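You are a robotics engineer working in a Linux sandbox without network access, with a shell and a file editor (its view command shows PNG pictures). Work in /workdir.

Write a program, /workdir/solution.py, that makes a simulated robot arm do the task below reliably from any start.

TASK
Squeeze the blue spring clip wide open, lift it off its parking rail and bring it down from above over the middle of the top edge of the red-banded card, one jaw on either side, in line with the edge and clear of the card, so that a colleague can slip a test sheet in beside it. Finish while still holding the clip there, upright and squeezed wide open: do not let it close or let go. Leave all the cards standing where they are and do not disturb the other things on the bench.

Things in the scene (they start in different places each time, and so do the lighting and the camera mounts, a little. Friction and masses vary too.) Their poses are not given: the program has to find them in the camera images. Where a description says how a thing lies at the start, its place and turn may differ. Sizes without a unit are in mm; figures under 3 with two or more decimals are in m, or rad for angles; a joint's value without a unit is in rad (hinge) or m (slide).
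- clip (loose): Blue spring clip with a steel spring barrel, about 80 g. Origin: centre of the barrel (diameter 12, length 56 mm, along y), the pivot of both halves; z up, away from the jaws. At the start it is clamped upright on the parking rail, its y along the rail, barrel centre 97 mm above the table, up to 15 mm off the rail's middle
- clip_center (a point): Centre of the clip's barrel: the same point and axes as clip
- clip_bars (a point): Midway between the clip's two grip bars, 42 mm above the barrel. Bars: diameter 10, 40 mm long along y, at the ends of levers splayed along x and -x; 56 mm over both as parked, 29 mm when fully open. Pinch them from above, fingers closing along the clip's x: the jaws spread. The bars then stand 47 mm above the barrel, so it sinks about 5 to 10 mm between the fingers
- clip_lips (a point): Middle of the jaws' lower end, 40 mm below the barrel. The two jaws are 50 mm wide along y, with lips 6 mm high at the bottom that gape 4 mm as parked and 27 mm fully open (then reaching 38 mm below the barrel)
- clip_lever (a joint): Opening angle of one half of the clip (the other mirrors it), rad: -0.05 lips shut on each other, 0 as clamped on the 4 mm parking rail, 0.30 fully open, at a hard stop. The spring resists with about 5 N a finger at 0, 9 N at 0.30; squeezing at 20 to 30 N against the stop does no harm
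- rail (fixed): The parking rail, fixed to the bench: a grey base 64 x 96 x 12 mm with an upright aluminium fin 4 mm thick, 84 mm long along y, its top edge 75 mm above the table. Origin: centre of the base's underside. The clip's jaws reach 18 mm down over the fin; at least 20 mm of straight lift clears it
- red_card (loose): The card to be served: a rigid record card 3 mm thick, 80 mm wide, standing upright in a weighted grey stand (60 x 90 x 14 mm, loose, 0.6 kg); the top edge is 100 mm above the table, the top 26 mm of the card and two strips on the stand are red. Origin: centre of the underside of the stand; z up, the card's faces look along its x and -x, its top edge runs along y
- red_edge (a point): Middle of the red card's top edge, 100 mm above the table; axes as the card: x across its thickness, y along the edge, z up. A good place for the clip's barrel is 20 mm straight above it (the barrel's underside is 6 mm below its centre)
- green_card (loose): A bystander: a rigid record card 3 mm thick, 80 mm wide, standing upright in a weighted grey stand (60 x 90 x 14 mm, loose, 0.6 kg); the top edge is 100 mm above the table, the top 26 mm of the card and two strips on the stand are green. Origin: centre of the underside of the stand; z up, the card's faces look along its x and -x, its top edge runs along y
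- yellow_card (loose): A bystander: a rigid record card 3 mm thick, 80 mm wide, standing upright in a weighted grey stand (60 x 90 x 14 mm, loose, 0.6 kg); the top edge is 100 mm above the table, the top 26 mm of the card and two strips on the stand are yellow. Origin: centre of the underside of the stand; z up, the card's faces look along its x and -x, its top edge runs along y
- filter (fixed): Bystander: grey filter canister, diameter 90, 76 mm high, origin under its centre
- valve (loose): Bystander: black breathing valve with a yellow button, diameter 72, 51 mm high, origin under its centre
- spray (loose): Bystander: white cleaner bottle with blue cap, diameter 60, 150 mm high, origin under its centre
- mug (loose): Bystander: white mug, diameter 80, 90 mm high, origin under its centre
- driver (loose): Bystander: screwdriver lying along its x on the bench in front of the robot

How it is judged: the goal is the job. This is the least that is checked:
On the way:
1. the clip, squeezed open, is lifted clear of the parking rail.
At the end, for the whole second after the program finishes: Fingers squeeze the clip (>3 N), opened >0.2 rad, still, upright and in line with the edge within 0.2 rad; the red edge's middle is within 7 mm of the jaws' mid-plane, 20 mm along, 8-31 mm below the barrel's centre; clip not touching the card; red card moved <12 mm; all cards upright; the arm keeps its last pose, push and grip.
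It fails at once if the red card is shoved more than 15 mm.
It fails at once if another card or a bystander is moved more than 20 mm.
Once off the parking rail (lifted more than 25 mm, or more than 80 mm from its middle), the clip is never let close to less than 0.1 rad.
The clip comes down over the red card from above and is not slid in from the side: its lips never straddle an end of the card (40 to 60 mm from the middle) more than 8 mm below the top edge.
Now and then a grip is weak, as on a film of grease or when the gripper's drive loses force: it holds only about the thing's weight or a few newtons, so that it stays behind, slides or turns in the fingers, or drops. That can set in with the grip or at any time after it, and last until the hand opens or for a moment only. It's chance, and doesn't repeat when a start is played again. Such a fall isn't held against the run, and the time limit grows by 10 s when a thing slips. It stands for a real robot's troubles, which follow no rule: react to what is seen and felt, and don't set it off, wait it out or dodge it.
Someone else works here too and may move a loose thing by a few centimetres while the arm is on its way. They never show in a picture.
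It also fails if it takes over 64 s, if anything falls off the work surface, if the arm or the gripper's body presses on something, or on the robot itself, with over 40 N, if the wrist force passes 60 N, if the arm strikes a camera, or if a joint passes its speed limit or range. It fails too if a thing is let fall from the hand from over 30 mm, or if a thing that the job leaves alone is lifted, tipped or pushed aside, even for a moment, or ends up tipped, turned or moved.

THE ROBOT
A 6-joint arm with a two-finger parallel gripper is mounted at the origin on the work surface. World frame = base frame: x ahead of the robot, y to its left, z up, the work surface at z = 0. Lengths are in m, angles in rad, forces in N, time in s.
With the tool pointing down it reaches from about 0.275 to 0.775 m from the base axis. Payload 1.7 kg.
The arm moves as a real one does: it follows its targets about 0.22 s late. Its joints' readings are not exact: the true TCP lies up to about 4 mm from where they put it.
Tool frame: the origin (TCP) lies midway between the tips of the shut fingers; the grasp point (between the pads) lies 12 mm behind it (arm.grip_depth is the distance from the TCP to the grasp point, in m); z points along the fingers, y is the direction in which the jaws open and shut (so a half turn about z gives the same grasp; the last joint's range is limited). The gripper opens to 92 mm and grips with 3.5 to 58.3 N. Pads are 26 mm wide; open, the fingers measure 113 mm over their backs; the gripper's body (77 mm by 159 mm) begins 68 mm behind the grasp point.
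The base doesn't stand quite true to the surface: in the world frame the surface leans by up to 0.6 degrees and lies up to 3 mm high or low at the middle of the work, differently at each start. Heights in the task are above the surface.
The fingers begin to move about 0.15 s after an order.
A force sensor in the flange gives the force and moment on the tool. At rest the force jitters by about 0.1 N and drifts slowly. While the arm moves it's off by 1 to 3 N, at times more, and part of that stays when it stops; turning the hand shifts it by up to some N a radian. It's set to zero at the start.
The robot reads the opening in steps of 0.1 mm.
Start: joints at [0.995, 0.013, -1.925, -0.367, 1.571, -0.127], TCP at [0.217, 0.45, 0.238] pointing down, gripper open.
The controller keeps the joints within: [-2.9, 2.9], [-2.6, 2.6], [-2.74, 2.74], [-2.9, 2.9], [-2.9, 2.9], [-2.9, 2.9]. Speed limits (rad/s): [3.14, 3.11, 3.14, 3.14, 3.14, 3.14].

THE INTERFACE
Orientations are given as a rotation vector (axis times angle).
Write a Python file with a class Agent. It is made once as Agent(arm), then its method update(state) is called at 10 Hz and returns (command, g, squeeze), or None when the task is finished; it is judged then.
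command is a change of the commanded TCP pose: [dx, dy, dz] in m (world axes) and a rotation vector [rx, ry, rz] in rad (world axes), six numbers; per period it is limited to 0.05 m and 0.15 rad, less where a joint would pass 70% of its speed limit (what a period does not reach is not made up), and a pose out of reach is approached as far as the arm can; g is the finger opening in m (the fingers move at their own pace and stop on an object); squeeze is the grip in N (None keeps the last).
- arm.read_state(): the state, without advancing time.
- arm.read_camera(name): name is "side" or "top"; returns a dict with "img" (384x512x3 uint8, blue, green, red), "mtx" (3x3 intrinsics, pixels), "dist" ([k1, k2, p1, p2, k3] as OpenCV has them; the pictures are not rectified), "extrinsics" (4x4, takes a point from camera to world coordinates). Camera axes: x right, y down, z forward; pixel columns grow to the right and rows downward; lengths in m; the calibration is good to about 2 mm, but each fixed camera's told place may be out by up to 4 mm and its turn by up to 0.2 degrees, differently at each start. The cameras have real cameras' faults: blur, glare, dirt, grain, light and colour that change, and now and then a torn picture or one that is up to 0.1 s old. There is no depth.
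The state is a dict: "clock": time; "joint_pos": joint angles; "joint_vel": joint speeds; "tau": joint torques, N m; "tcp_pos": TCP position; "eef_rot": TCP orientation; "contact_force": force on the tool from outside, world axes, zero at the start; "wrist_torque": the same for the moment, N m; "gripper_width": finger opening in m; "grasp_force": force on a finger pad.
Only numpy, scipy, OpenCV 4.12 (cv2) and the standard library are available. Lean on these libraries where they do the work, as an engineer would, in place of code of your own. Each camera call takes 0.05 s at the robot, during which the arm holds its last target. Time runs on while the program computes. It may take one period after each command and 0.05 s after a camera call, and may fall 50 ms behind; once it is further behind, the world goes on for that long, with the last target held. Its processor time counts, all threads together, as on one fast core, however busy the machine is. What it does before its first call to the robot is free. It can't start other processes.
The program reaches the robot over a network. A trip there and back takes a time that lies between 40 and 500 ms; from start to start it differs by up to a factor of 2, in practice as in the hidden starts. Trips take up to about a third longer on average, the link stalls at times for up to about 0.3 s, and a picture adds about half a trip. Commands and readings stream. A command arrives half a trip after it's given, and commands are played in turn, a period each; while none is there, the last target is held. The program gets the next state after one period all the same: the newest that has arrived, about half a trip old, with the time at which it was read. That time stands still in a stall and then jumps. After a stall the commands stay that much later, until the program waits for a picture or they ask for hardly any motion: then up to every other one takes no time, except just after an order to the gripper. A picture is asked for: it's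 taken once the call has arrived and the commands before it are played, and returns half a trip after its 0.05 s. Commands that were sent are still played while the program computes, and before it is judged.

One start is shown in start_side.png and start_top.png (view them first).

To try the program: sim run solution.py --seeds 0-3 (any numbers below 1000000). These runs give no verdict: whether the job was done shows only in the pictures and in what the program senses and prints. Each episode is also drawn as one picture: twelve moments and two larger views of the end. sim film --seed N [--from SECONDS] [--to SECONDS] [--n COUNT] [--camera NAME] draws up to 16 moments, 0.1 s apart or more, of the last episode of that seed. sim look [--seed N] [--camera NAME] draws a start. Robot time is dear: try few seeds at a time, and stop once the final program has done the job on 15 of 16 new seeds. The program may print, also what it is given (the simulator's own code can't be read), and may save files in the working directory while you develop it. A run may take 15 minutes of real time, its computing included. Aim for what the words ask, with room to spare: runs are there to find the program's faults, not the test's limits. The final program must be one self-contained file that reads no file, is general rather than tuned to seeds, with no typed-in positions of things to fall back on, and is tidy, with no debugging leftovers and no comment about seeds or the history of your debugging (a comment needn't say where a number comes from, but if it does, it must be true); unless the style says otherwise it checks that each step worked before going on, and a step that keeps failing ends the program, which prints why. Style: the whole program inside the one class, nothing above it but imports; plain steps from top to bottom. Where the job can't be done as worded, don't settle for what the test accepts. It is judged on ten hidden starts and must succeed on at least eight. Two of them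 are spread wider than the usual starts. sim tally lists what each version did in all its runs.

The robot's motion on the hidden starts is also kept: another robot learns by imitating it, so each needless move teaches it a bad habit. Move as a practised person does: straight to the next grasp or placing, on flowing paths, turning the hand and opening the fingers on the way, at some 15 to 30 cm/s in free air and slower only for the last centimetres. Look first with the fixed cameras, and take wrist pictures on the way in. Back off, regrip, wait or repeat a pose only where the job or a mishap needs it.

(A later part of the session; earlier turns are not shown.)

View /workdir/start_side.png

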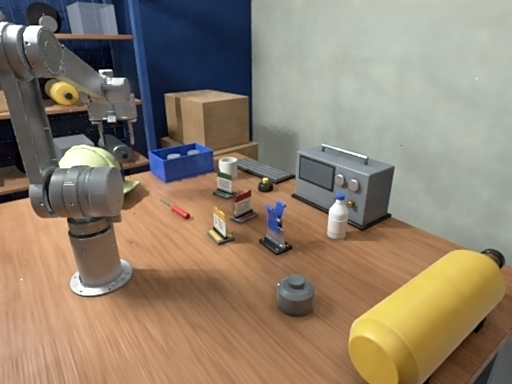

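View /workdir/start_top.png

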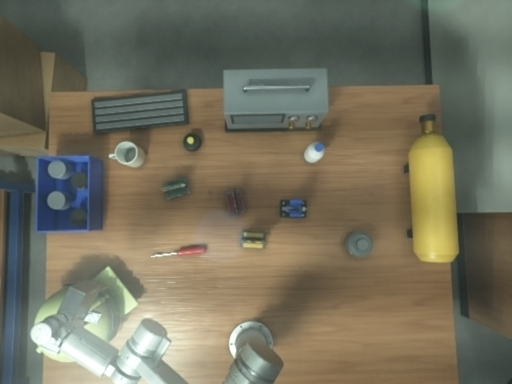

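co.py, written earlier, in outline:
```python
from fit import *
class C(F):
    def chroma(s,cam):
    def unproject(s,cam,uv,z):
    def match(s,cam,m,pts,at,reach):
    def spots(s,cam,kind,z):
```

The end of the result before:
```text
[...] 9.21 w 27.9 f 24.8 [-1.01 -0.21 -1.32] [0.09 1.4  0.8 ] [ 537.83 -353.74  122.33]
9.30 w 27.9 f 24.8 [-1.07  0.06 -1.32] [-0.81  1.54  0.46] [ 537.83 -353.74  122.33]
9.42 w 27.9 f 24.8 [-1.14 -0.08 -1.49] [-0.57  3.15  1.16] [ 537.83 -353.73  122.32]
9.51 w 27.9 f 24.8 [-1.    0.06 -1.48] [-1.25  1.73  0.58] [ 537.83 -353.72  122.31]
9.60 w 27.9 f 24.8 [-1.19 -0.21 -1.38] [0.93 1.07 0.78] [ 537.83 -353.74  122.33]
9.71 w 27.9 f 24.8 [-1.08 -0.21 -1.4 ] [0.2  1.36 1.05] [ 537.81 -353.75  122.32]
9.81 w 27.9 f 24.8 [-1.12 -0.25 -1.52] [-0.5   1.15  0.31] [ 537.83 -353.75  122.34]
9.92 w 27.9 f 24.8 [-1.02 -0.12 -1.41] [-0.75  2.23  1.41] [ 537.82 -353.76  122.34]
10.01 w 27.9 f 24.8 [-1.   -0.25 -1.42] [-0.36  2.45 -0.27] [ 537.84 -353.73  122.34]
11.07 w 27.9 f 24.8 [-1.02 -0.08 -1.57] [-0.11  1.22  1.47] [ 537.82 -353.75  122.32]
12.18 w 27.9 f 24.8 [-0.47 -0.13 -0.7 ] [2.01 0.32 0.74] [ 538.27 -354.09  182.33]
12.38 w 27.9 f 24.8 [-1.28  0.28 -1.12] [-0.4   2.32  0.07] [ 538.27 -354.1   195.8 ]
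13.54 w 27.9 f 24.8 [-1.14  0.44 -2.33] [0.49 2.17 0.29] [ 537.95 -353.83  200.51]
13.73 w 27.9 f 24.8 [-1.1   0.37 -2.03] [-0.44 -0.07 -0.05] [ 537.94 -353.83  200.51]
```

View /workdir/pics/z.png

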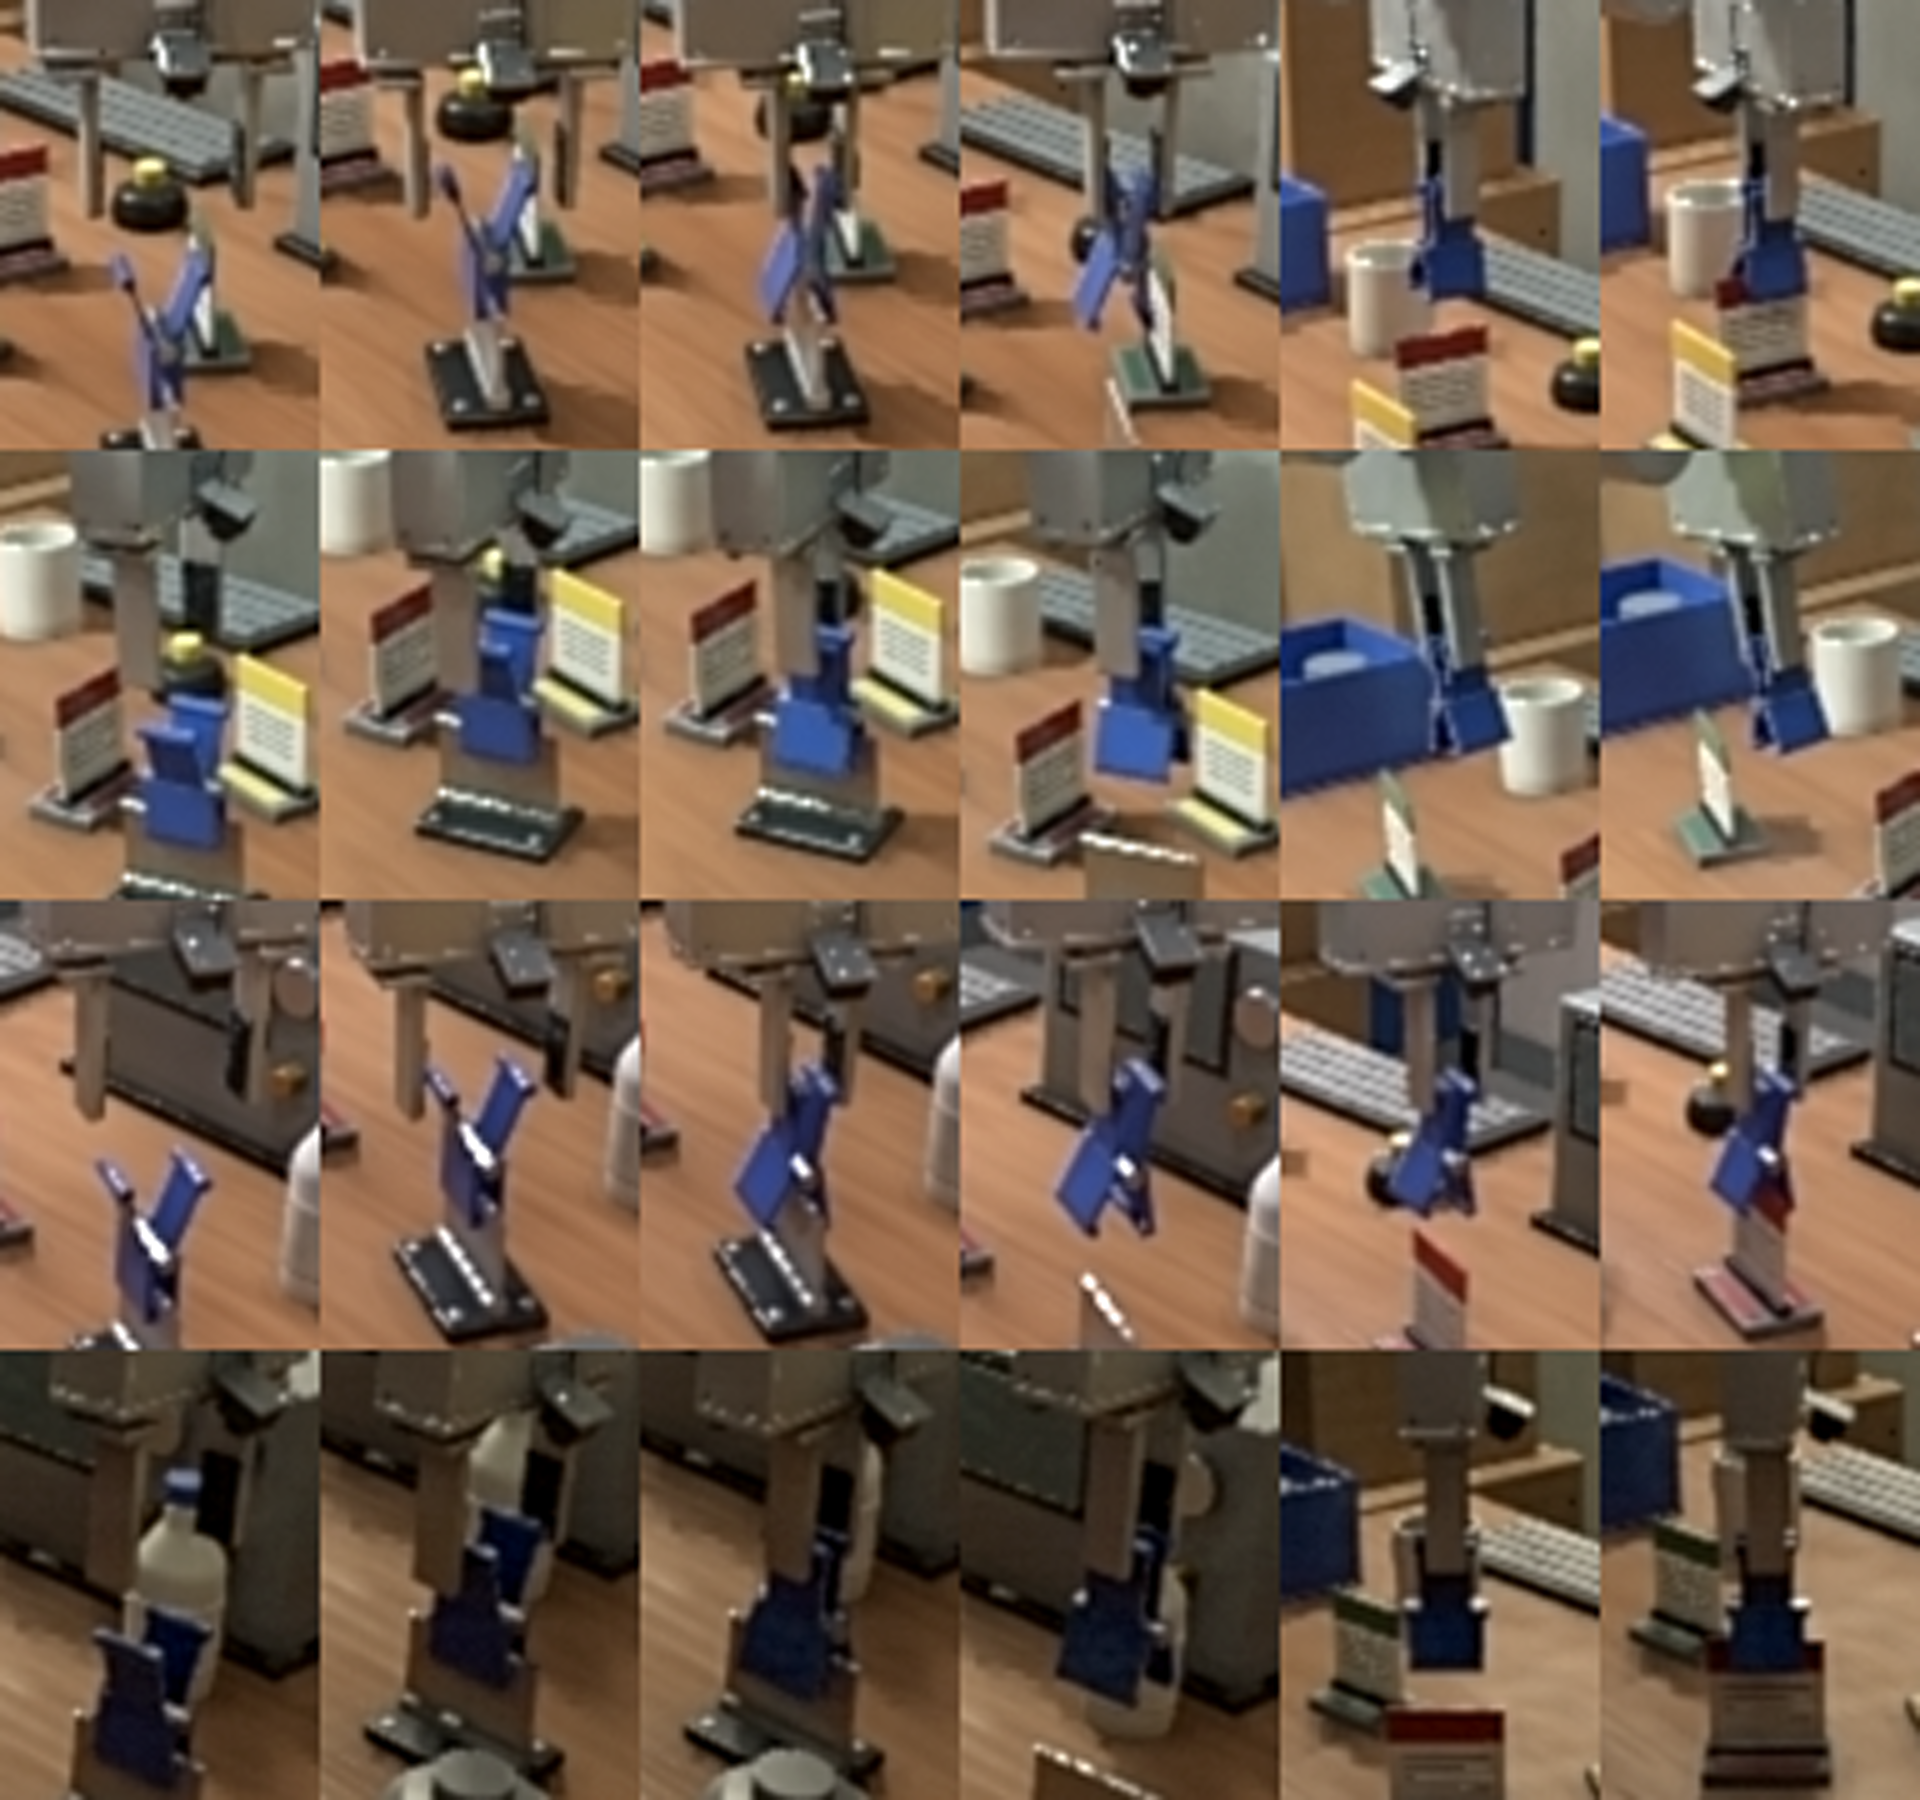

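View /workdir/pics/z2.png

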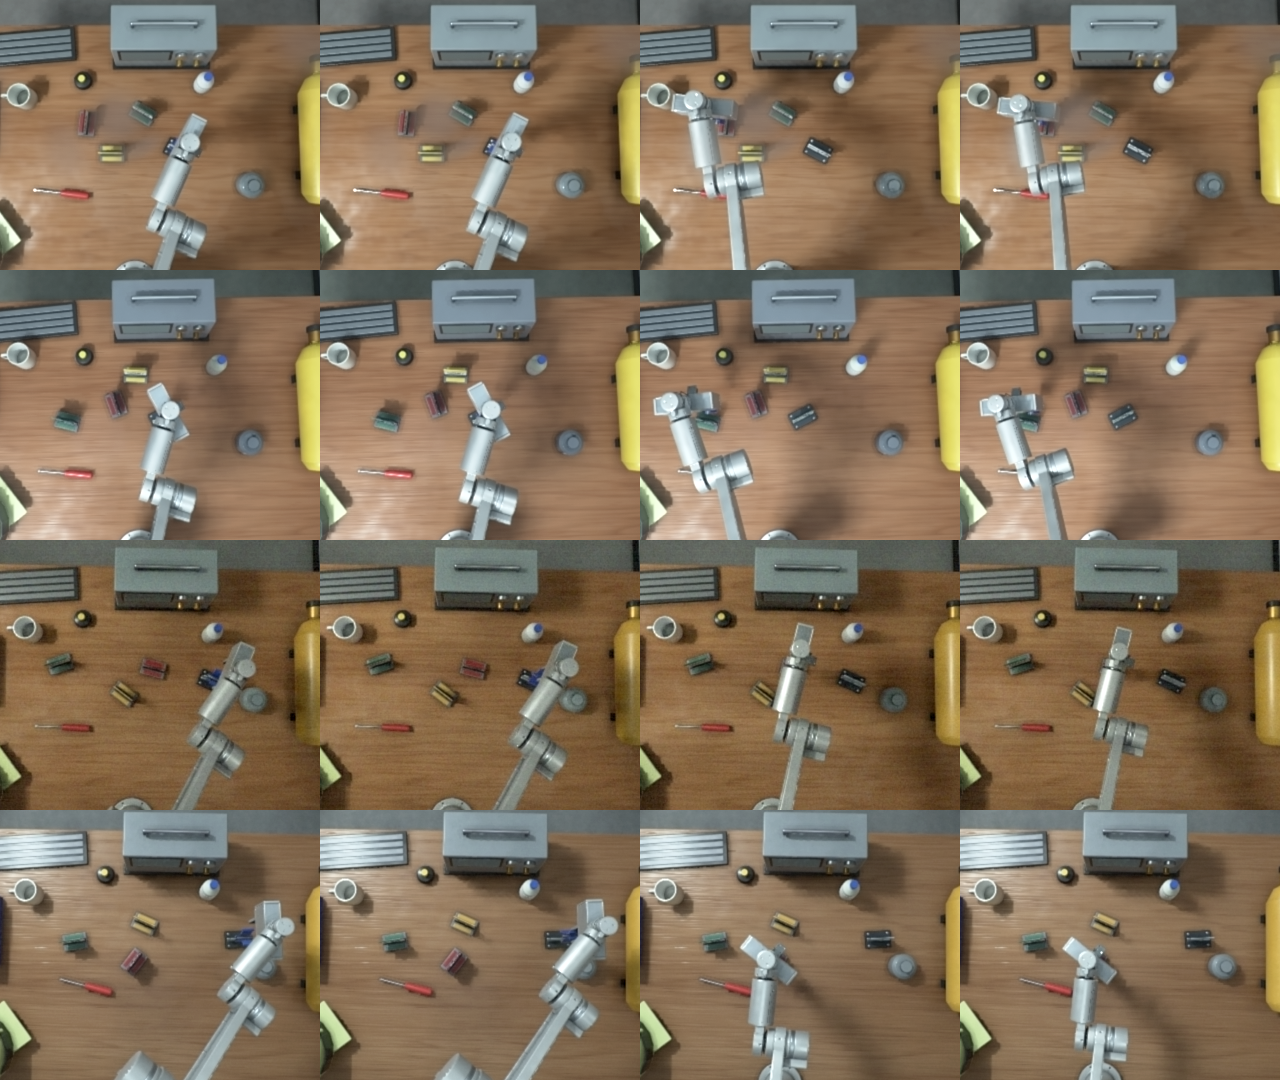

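```bash
cd /workdir; cat > v3.py <<'E'
from co import *
import pickle,glob
v=C(); rows=[];r2=[]
for f in sorted(glob.glob('d/m_*.pkl')):
    d=pickle.load(open(f,'rb')); row=[]
    for n in('start','over','grip','hover','end'):
        c=d['pics'][n,'top']; u,w=v.project(c,c['state']['tcp_pos']+[0,0,.24]).astype(int)
        row.append(cv2.copyMakeBorder(c['img'],40,40,40,40,0)[w+12:w+68,u+12:u+68])
    rows.append(np.hstack(row))
    c=d['pics']['end','side']; u,w=v.project(c,c['state']['tcp_pos']+[0,0,.13]).astype(int); r2.append(c['img'][w-60:w+60,u-40:u+30])
cv2.imwrite('pics/z.png',cv2.resize(np.vstack(rows+[np.hstack(r2)[:70]]),None,fx=6,fy=6,interpolation=cv2.INTER_CUBIC))
E
python v3.py
```

View /workdir/pics/z.png

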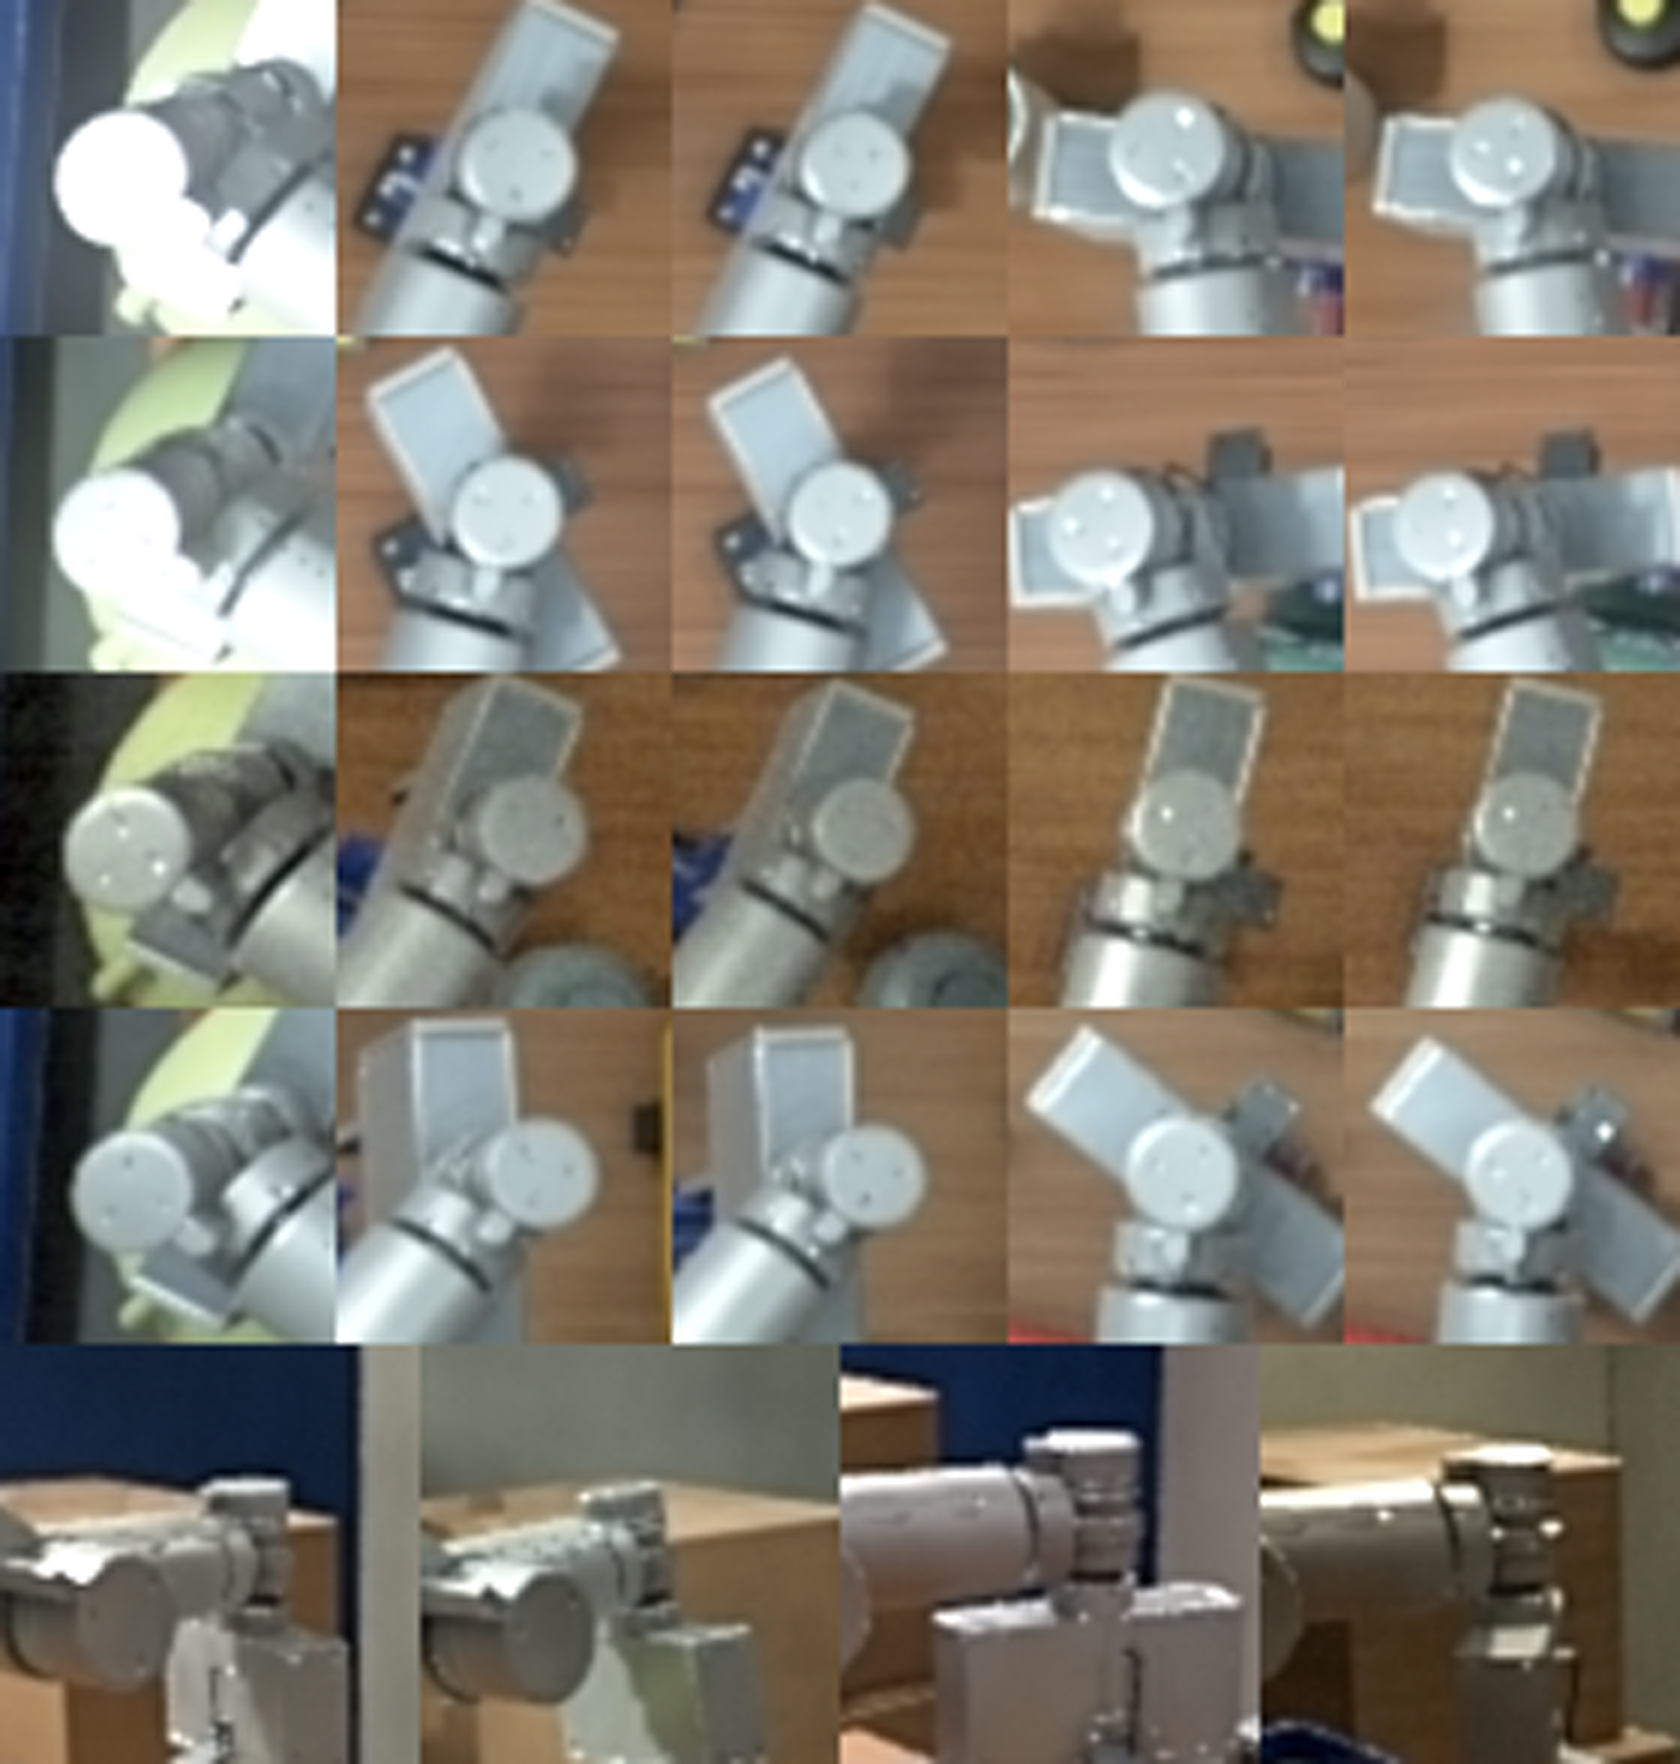

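```bash
cd /workdir; cat > cap.py <<'E'
from co import *
import pickle,glob
from scipy.optimize import minimize
np.set_printoptions(precision=1,suppress=True,linewidth=200)
v=C()
def cap(cam,c,r):
    img=cv2.GaussianBlur(np.sqrt(cam['img'].astype(np.float32)),(0,0),.5)
    a=np.linspace(0,2*np.pi,48,endpoint=False); ring=np.c_[np.cos(a),np.sin(a),0*a]
    def score(offs):
        g=[cv2.remap(img,v.project(cam,c+offs[:,None]+ring*(r+e)).astype(np.float32),None,cv2.INTER_CUBIC) for e in(-.0015,.0015)]
        d=g[0]-g[1]
        e=np.maximum(d.mean(-1),0)+np.linalg.norm(d-d.mean(-1,keepdims=True),axis=-1)
        return np.sqrt(e+.05).mean(1)
    best=np.zeros(3)
    for st,n in((.001,16),(.0002,7)):
        g=np.arange(-n,n+1)*st; offs=best+np.array([[x,y,0] for x in g for y in g]); s=score(offs); best=offs[s.argmax()]
        if n==16: ratio=s.max()/s[np.linalg.norm(offs-best,axis=1)>.006].max()
    return best,s.max(),ratio
if __name__=='__main__':
  D=[pickle.load(open(f,'rb')) for f in sorted(glob.glob('d/m_*.pkl'))]
  def run(H,r,pr=False):
    tot=[];sd=[]
    for d in D:
        o=[]
        for n in('start','over','down','grip','lift','hover','end'):
            c=d['pics'][n,'top']; st=c['state']; R=Rotation.from_rotvec(st['eef_rot']).as_matrix()
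            b,s,q=cap(c,st['tcp_pos']-R[:,2]*H,r); o.append([*b[:2]*1000,s,q])
        o=np.array(o); tot.append(o[:,2].mean()); sd.append(o[1:,:2].std(0))
        if pr: print(o.T)
    print(H,r,np.mean(tot),np.mean(sd))
  for H in(.24,.245,.25,.255,.26): run(H,.0225)
  for r in(.0215,.022,.023,.0235): run(.25,r)
  run(.25,.0225,True)
E
python cap.py
```

```text
0.24 0.0225 1.3107135104281562 3.028921327075562
0.245 0.0225 1.3557767995766232 2.502799208476871
0.25 0.0225 1.3643148796898978 2.0125679137427275
0.255 0.0225 1.3690257583345686 1.5216540859400522
0.26 0.0225 1.3718124415193285 1.0827856816267167
0.25 0.0215 1.295199751853943 1.9655802069857486
0.25 0.022 1.3420459244932446 1.9933917372867824
0.25 0.023 1.3592627559389387 2.083249878192044
0.25 0.0235 1.3283371669905528 2.1218807825877137
[[ 1.8  2.8  3.4  3.4  3.   7.2  7. ]
 [14.2 -2.4 -2.4 -2.2 -2.2  3.8  4. ]
 [ 1.6  1.4  1.4  1.4  1.4  1.4  1.3]
 [ 1.8  1.6  1.5  1.5  1.5  1.5  1.6]]
[[-5.8 -2.2 -2.2 -2.2 -2.  -0.8 -0.8]
 [15.4  2.4  2.8  2.6  2.6 10.   9.6]
 [ 1.4  1.5  1.4  1.4  1.5  1.3  1.3]
 [ 1.6  1.7  1.6  1.6  1.7  1.6  1.6]]
[[ 2.8  5.2  5.2  5.6  5.8  7.   7.2]
 [12.6 -6.6 -6.8 -6.6 -7.  -2.6 -2. ]
 [ 1.6  1.2  1.3  1.3  1.3  1.2  1.3]
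 [ 1.5  1.4  1.5  1.5  1.5  1.4  1.4]]
[[ -0.8   2.6   2.2   2.2   2.4   3.4   3. ]
 [ 10.   -9.4  -9.4  -9.4 -10.4  -1.6  -1.2]
 [  1.6   1.3   1.3   1.3   1.4   1.3   1.3]
 [  1.5   1.4   1.4   1.5   1.5   1.5   1.5]]
0.25 0.0225 1.3643148796898978 2.0125679137427275
```

```bash
cd /workdir; sed -i 's/for H in(.24,.245,.25,.255,.26)/for H in(.262,.265,.268,.271,.274)/; s/for r in(.0215,.022,.023,.0235): run(.25,r)/for r in(.0215,.022,.023): run(.268,r)/; s/run(.25,.0225,True)/run(.268,.0223,True)/' cap.py; python cap.py
```

```text
0.262 0.0225 1.372346145766122 0.875192293941307
0.265 0.0225 1.3723984914166587 0.6058732384883176
0.268 0.0225 1.37207892537117 0.609146358394397
0.271 0.0225 1.3708955730710712 0.854171152267515
0.274 0.0225 1.3686050602367947 1.127873348215575
0.268 0.0215 1.3531291612557002 0.6391318391739454
0.268 0.022 1.376899961914335 0.6290839323419457
0.268 0.023 1.340122035571507 0.6355896928202651
[[ 7.   2.2  2.4  2.4  2.2  4.2  4.4]
 [ 1.6  0.   0.   0.   0.2 -1.2 -0.8]
 [ 1.7  1.4  1.4  1.4  1.4  1.4  1.3]
 [ 1.8  1.6  1.5  1.5  1.5  1.6  1.6]]
[[-0.6 -3.2 -3.  -3.2 -3.  -1.8 -2. ]
 [ 3.8  3.8  3.8  3.6  3.8  2.2  2.4]
 [ 1.5  1.5  1.4  1.4  1.5  1.3  1.3]
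 [ 1.5  1.7  1.6  1.6  1.7  1.5  1.6]]
[[ 7.6  3.6  3.4  3.6  3.6  4.4  4.6]
 [ 1.2 -0.8 -1.4 -1.2 -1.  -1.4 -1. ]
 [ 1.6  1.3  1.3  1.3  1.3  1.3  1.3]
 [ 1.4  1.4  1.6  1.5  1.6  1.4  1.3]]
[[ 4.4  0.6  0.4  0.4  0.4  3.4  2.8]
 [-1.4 -2.2 -2.6 -2.6 -3.  -3.  -2.6]
 [ 1.6  1.3  1.3  1.3  1.4  1.3  1.3]
 [ 1.5  1.5  1.5  1.5  1.5  1.5  1.4]]
0.268 0.0223 1.3772359022072385 0.6176872462747032
```

```bash
cd /workdir; cat > geo.py <<'E'
from co import *
import pickle,glob,sys
np.set_printoptions(precision=1,suppress=True,linewidth=200)
v=C(); res=pickle.load(open('d/res.pk','rb')); fs=sorted(glob.glob('d/g*.pkl')); D={f:pickle.load(open(f,'rb')) for f in fs}
name=sys.argv[1]; steps=[.0015,.0015,.04,.0015][:3 if name=='card' else 4]
keys=dict(card='sx sw sl hw hl hh',rail='lw lt l0 jx jt jx2 jz scx scy fw fh')[name].split()
def mp():
    card,cp,rail,rp=models(v); return (card,cp) if name=='card' else (rail,rp)
m,pose=mp(); W={}
for f in fs:
    if name=='card':
        t=res[f,name,'top']; r=t[:2]-D[f]['side'][0]['extrinsics'][:2,3]; r/=np.linalg.norm(r); g=(res[f,'rail','side']-res[f,'rail','top'])[:2]
        win=v.window(D[f]['side'][0],pose(t),9)
        res[f,name,'side']=min([v.fit(D[f]['side'][0],m,pose,t+np.append(g+r*k,0),steps,6,win) for k in(-.009,0,.009)],key=lambda x:x[1])[0]
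    for c in('top','side'): W[f,c]=v.window(D[f][c][0],pose(res[f,name,c]))
def cost(it=0):
    m,pose=mp(); T=0
    for f in fs:
        for c in('top','side'):
            p,k,_,_=v.fit(D[f][c][0],m,pose,res[f,name,c],steps,it,W[f,c]); T+=k; res[f,name,c]=p
    return T
for rnd in range(6):
    best=cost(4)
    for k in keys:
        for s in(1,-1):
            for _ in range(4):
                e=s*(1 if rnd<3 else .5); v.G[k]+=e; c=cost()
                if c<best: best=c
                else: v.G[k]-=e; break
    print(round(best),{k:v.G[k] for k in keys})
for b in(.4,.5,.6,.7,.8): v.BLUR=b; print(b,cost())
for f in fs:
    p0=res[f,name,'side'];pt=res[f,name,'top'];r=p0[:2]-D[f]['side'][0]['extrinsics'][:2,3]; r/=np.linalg.norm(r); e=(p0-pt)*1000
    print(f,'h %.1f d %.1f'%(e[0]*r[1]-e[1]*r[0],e[:2]@r),e[2:])
E
export OMP_NUM_THREADS=1; python geo.py card > o1 & python geo.py rail > o2; wait; cat o1 o2
```

```text
7571 {'sx': 18.5, 'sw': 19, 'sl': 68, 'hw': 13, 'hl': 84, 'hh': 8}
7556 {'sx': 18.5, 'sw': 20, 'sl': 68, 'hw': 13, 'hl': 84, 'hh': 8}
7544 {'sx': 18.5, 'sw': 21, 'sl': 67, 'hw': 12, 'hl': 83, 'hh': 8}
7520 {'sx': 18.0, 'sw': 21.0, 'sl': 66.5, 'hw': 12.0, 'hl': 82.5, 'hh': 8.0}
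7511 {'sx': 18.0, 'sw': 21.0, 'sl': 66.5, 'hw': 12.5, 'hl': 83.0, 'hh': 7.5}
7510 {'sx': 18.5, 'sw': 20.5, 'sl': 67.0, 'hw': 13.0, 'hl': 83.0, 'hh': 8.0}
0.4 7962.978100913441
0.5 7724.037160212025
0.6 7509.603606921033
0.7 7430.83953496037
0.8 7461.370978325574
d/g0_867.pkl h -2.9 d 1.1 [64.2]
d/g10_3613.pkl h -3.2 d 14.0 [-37.7]
d/g11_3718.pkl h 4.2 d 0.6 [-18.4]
d/g1_1258.pkl h 3.0 d -11.9 [44.1]
d/g2_1259.pkl h 0.1 d 3.6 [-2.7]
d/g3_1257.pkl h 0.2 d -11.0 [-6.2]
d/g4_1255.pkl h -0.8 d 2.9 [-20.7]
d/g5_2382.pkl h -1.5 d 8.4 [43.6]
d/g6_2487.pkl h 0.2 d 11.2 [-6.1]
d/g7_2490.pkl h -6.6 d 6.3 [29.]
d/g8_2493.pkl h 1.9 d -7.9 [-8.5]
d/g9_3519.pkl h -9.5 d -6.6 [-21.8]
18847 {'lw': 34, 'lt': 3.5, 'l0': 6, 'jx': 8, 'jt': 5, 'jx2': 5.5, 'jz': 1, 'scx': 22, 'scy': 36, 'fw': 10, 'fh': 8}
18666 {'lw': 33, 'lt': 3.5, 'l0': 8, 'jx': 7, 'jt': 6, 'jx2': 5.5, 'jz': 0, 'scx': 22, 'scy': 36, 'fw': 11, 'fh': 9}
18559 {'lw': 34, 'lt': 1.5, 'l0': 9, 'jx': 7, 'jt': 6, 'jx2': 5.5, 'jz': 0, 'scx': 22, 'scy': 36, 'fw': 11, 'fh': 9}
18519 {'lw': 34.5, 'lt': 1.5, 'l0': 9.0, 'jx': 6.5, 'jt': 6.5, 'jx2': 5.5, 'jz': 0.0, 'scx': 22.5, 'scy': 36.5, 'fw': 11.0, 'fh': 9.0}
18495 {'lw': 34.5, 'lt': 1.5, 'l0': 9.0, 'jx': 6.5, 'jt': 6.5, 'jx2': 5.5, 'jz': 0.5, 'scx': 22.5, 'scy': 36.5, 'fw': 11.0, 'fh': 9.0}
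18541 {'lw': 34.5, 'lt': 1.5, 'l0': 9.0, 'jx': 7.0, 'jt': 5.5, 'jx2': 6.0, 'jz': 0.5, 'scx': 22.5, 'scy': 36.5, 'fw': 11.0, 'fh': 9.0}
0.4 20013.44067317471
0.5 19277.702056298764
0.6 18540.948907398324
0.7 18066.48855864299
0.8 17876.062490203916
d/g0_867.pkl h -0.9 d -5.1 [ 4.  -0.2]
d/g10_3613.pkl h -2.0 d 3.5 [18.  -3.5]
d/g11_3718.pkl h 5.0 d 4.6 [-24.4  -1.3]
d/g1_1258.pkl h 10.4 d -11.0 [-13.2   3. ]
d/g2_1259.pkl h 2.0 d 3.3 [-7.4 -4.6]
d/g3_1257.pkl h 0.5 d -9.9 [2.4 2.5]
d/g4_1255.pkl h -3.5 d -2.7 [-15.9  -0.1]
d/g5_2382.pkl h 0.9 d -0.3 [-9.3  1.4]
d/g6_2487.pkl h -0.4 d 13.8 [0.3 0.2]
d/g7_2490.pkl h -4.0 d 7.3 [-32.2   5.5]
d/g8_2493.pkl h 2.4 d -4.8 [-12.5   1.5]
d/g9_3519.pkl h -5.3 d -10.2 [-13.2   1.6]
```

```bash
cd /workdir; sed -i "s/G=dict(.*/G=dict(sx=18,sw=19,sl=68,hw=12,hl=83,hh=8,lw=34,lt=2.5,l0=8,jx=7,jt=5,jx2=5.5,jz=.5,scx=22.5,scy=36.5,fw=11,fh=9)/" vis.py; sed -i 's/BLUR=.6/BLUR=.7/' fit.py; cat > v4.py <<'E'
from co import *
import pickle,glob
np.set_printoptions(precision=1,suppress=True,linewidth=200)
v=C(); res=pickle.load(open('d/res.pk','rb')); card,cp,rail,rp=models(v); ims=[]
for f in('d/g1_1258.pkl','d/g9_3519.pkl','d/g0_867.pkl'):
  d=pickle.load(open(f,'rb'))
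  for n,m,pose in(('card',card,cp),('rail',rail,rp)):
    for c in('top','side'):
        p=res[f,n,'top'].copy()
        if c=='side': p[:2]+=(res[f,'rail','side']-res[f,'rail','top'])[:2]
        cam=d[c][0]; p,k,_,w=v.fit(cam,m,pose,p,[.0015,.0015,.04,.0015][:len(p)],15); print(f,n,c,p*1000,k)
        q=v.project(cam,np.array([*p[:2],.06])).astype(int); x0,y0=q-[24,30]
        im=cv2.resize(cam['img'][y0:y0+60,x0:x0+48],None,fx=10,fy=10,interpolation=cv2.INTER_LANCZOS4)
        for b in v.project(cam,pose(p))[[0,5] if n=='card' else [0,-1,-5]]:
            for F_ in v.FACES: cv2.polylines(im,[((b[F_]-[x0,y0]+.5)*10).astype(np.int32)],True,(0,255,0),1)
        ims.append(im)
cv2.imwrite('pics/z.png',tile(ims,4,1))
E
python v4.py
```

View /workdir/pics/z.png

```text
d/g1_1258.pkl card top [ 539.2   82.  1872.1] 205.55253029377732
d/g1_1258.pkl card side [ 535.7   69.2 1907.3] 703.6245097962826
d/g1_1258.pkl rail top [487.1 -91.4 459.4   3.2] 309.9611551439937
d/g1_1258.pkl rail side [ 488.2 -105.9  452.1    5.1] 1651.5012895832333
d/g9_3519.pkl card top [440.6 306.3 309.2] 118.42852990737057
d/g9_3519.pkl card side [429.2 304.2 285.8] 280.10097953233276
d/g9_3519.pkl rail top [ 622.9 -172.7  281.   -12.4] 326.6667085039701
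d/g9_3519.pkl rail side [ 611.2 -176.7  275.2  -10.2] 1023.134918809626
d/g0_867.pkl card top [ 577.9  174.5 1461.7] 117.29086226907592
d/g0_867.pkl card side [ 576.2  177.6 1523.3] 704.6705594491011
d/g0_867.pkl rail top [ 480.3 -146.1 2654.5   12.2] 389.4758453329048
d/g0_867.pkl rail side [ 476.4 -149.2 2659.5   12.4] 962.466300354236
```

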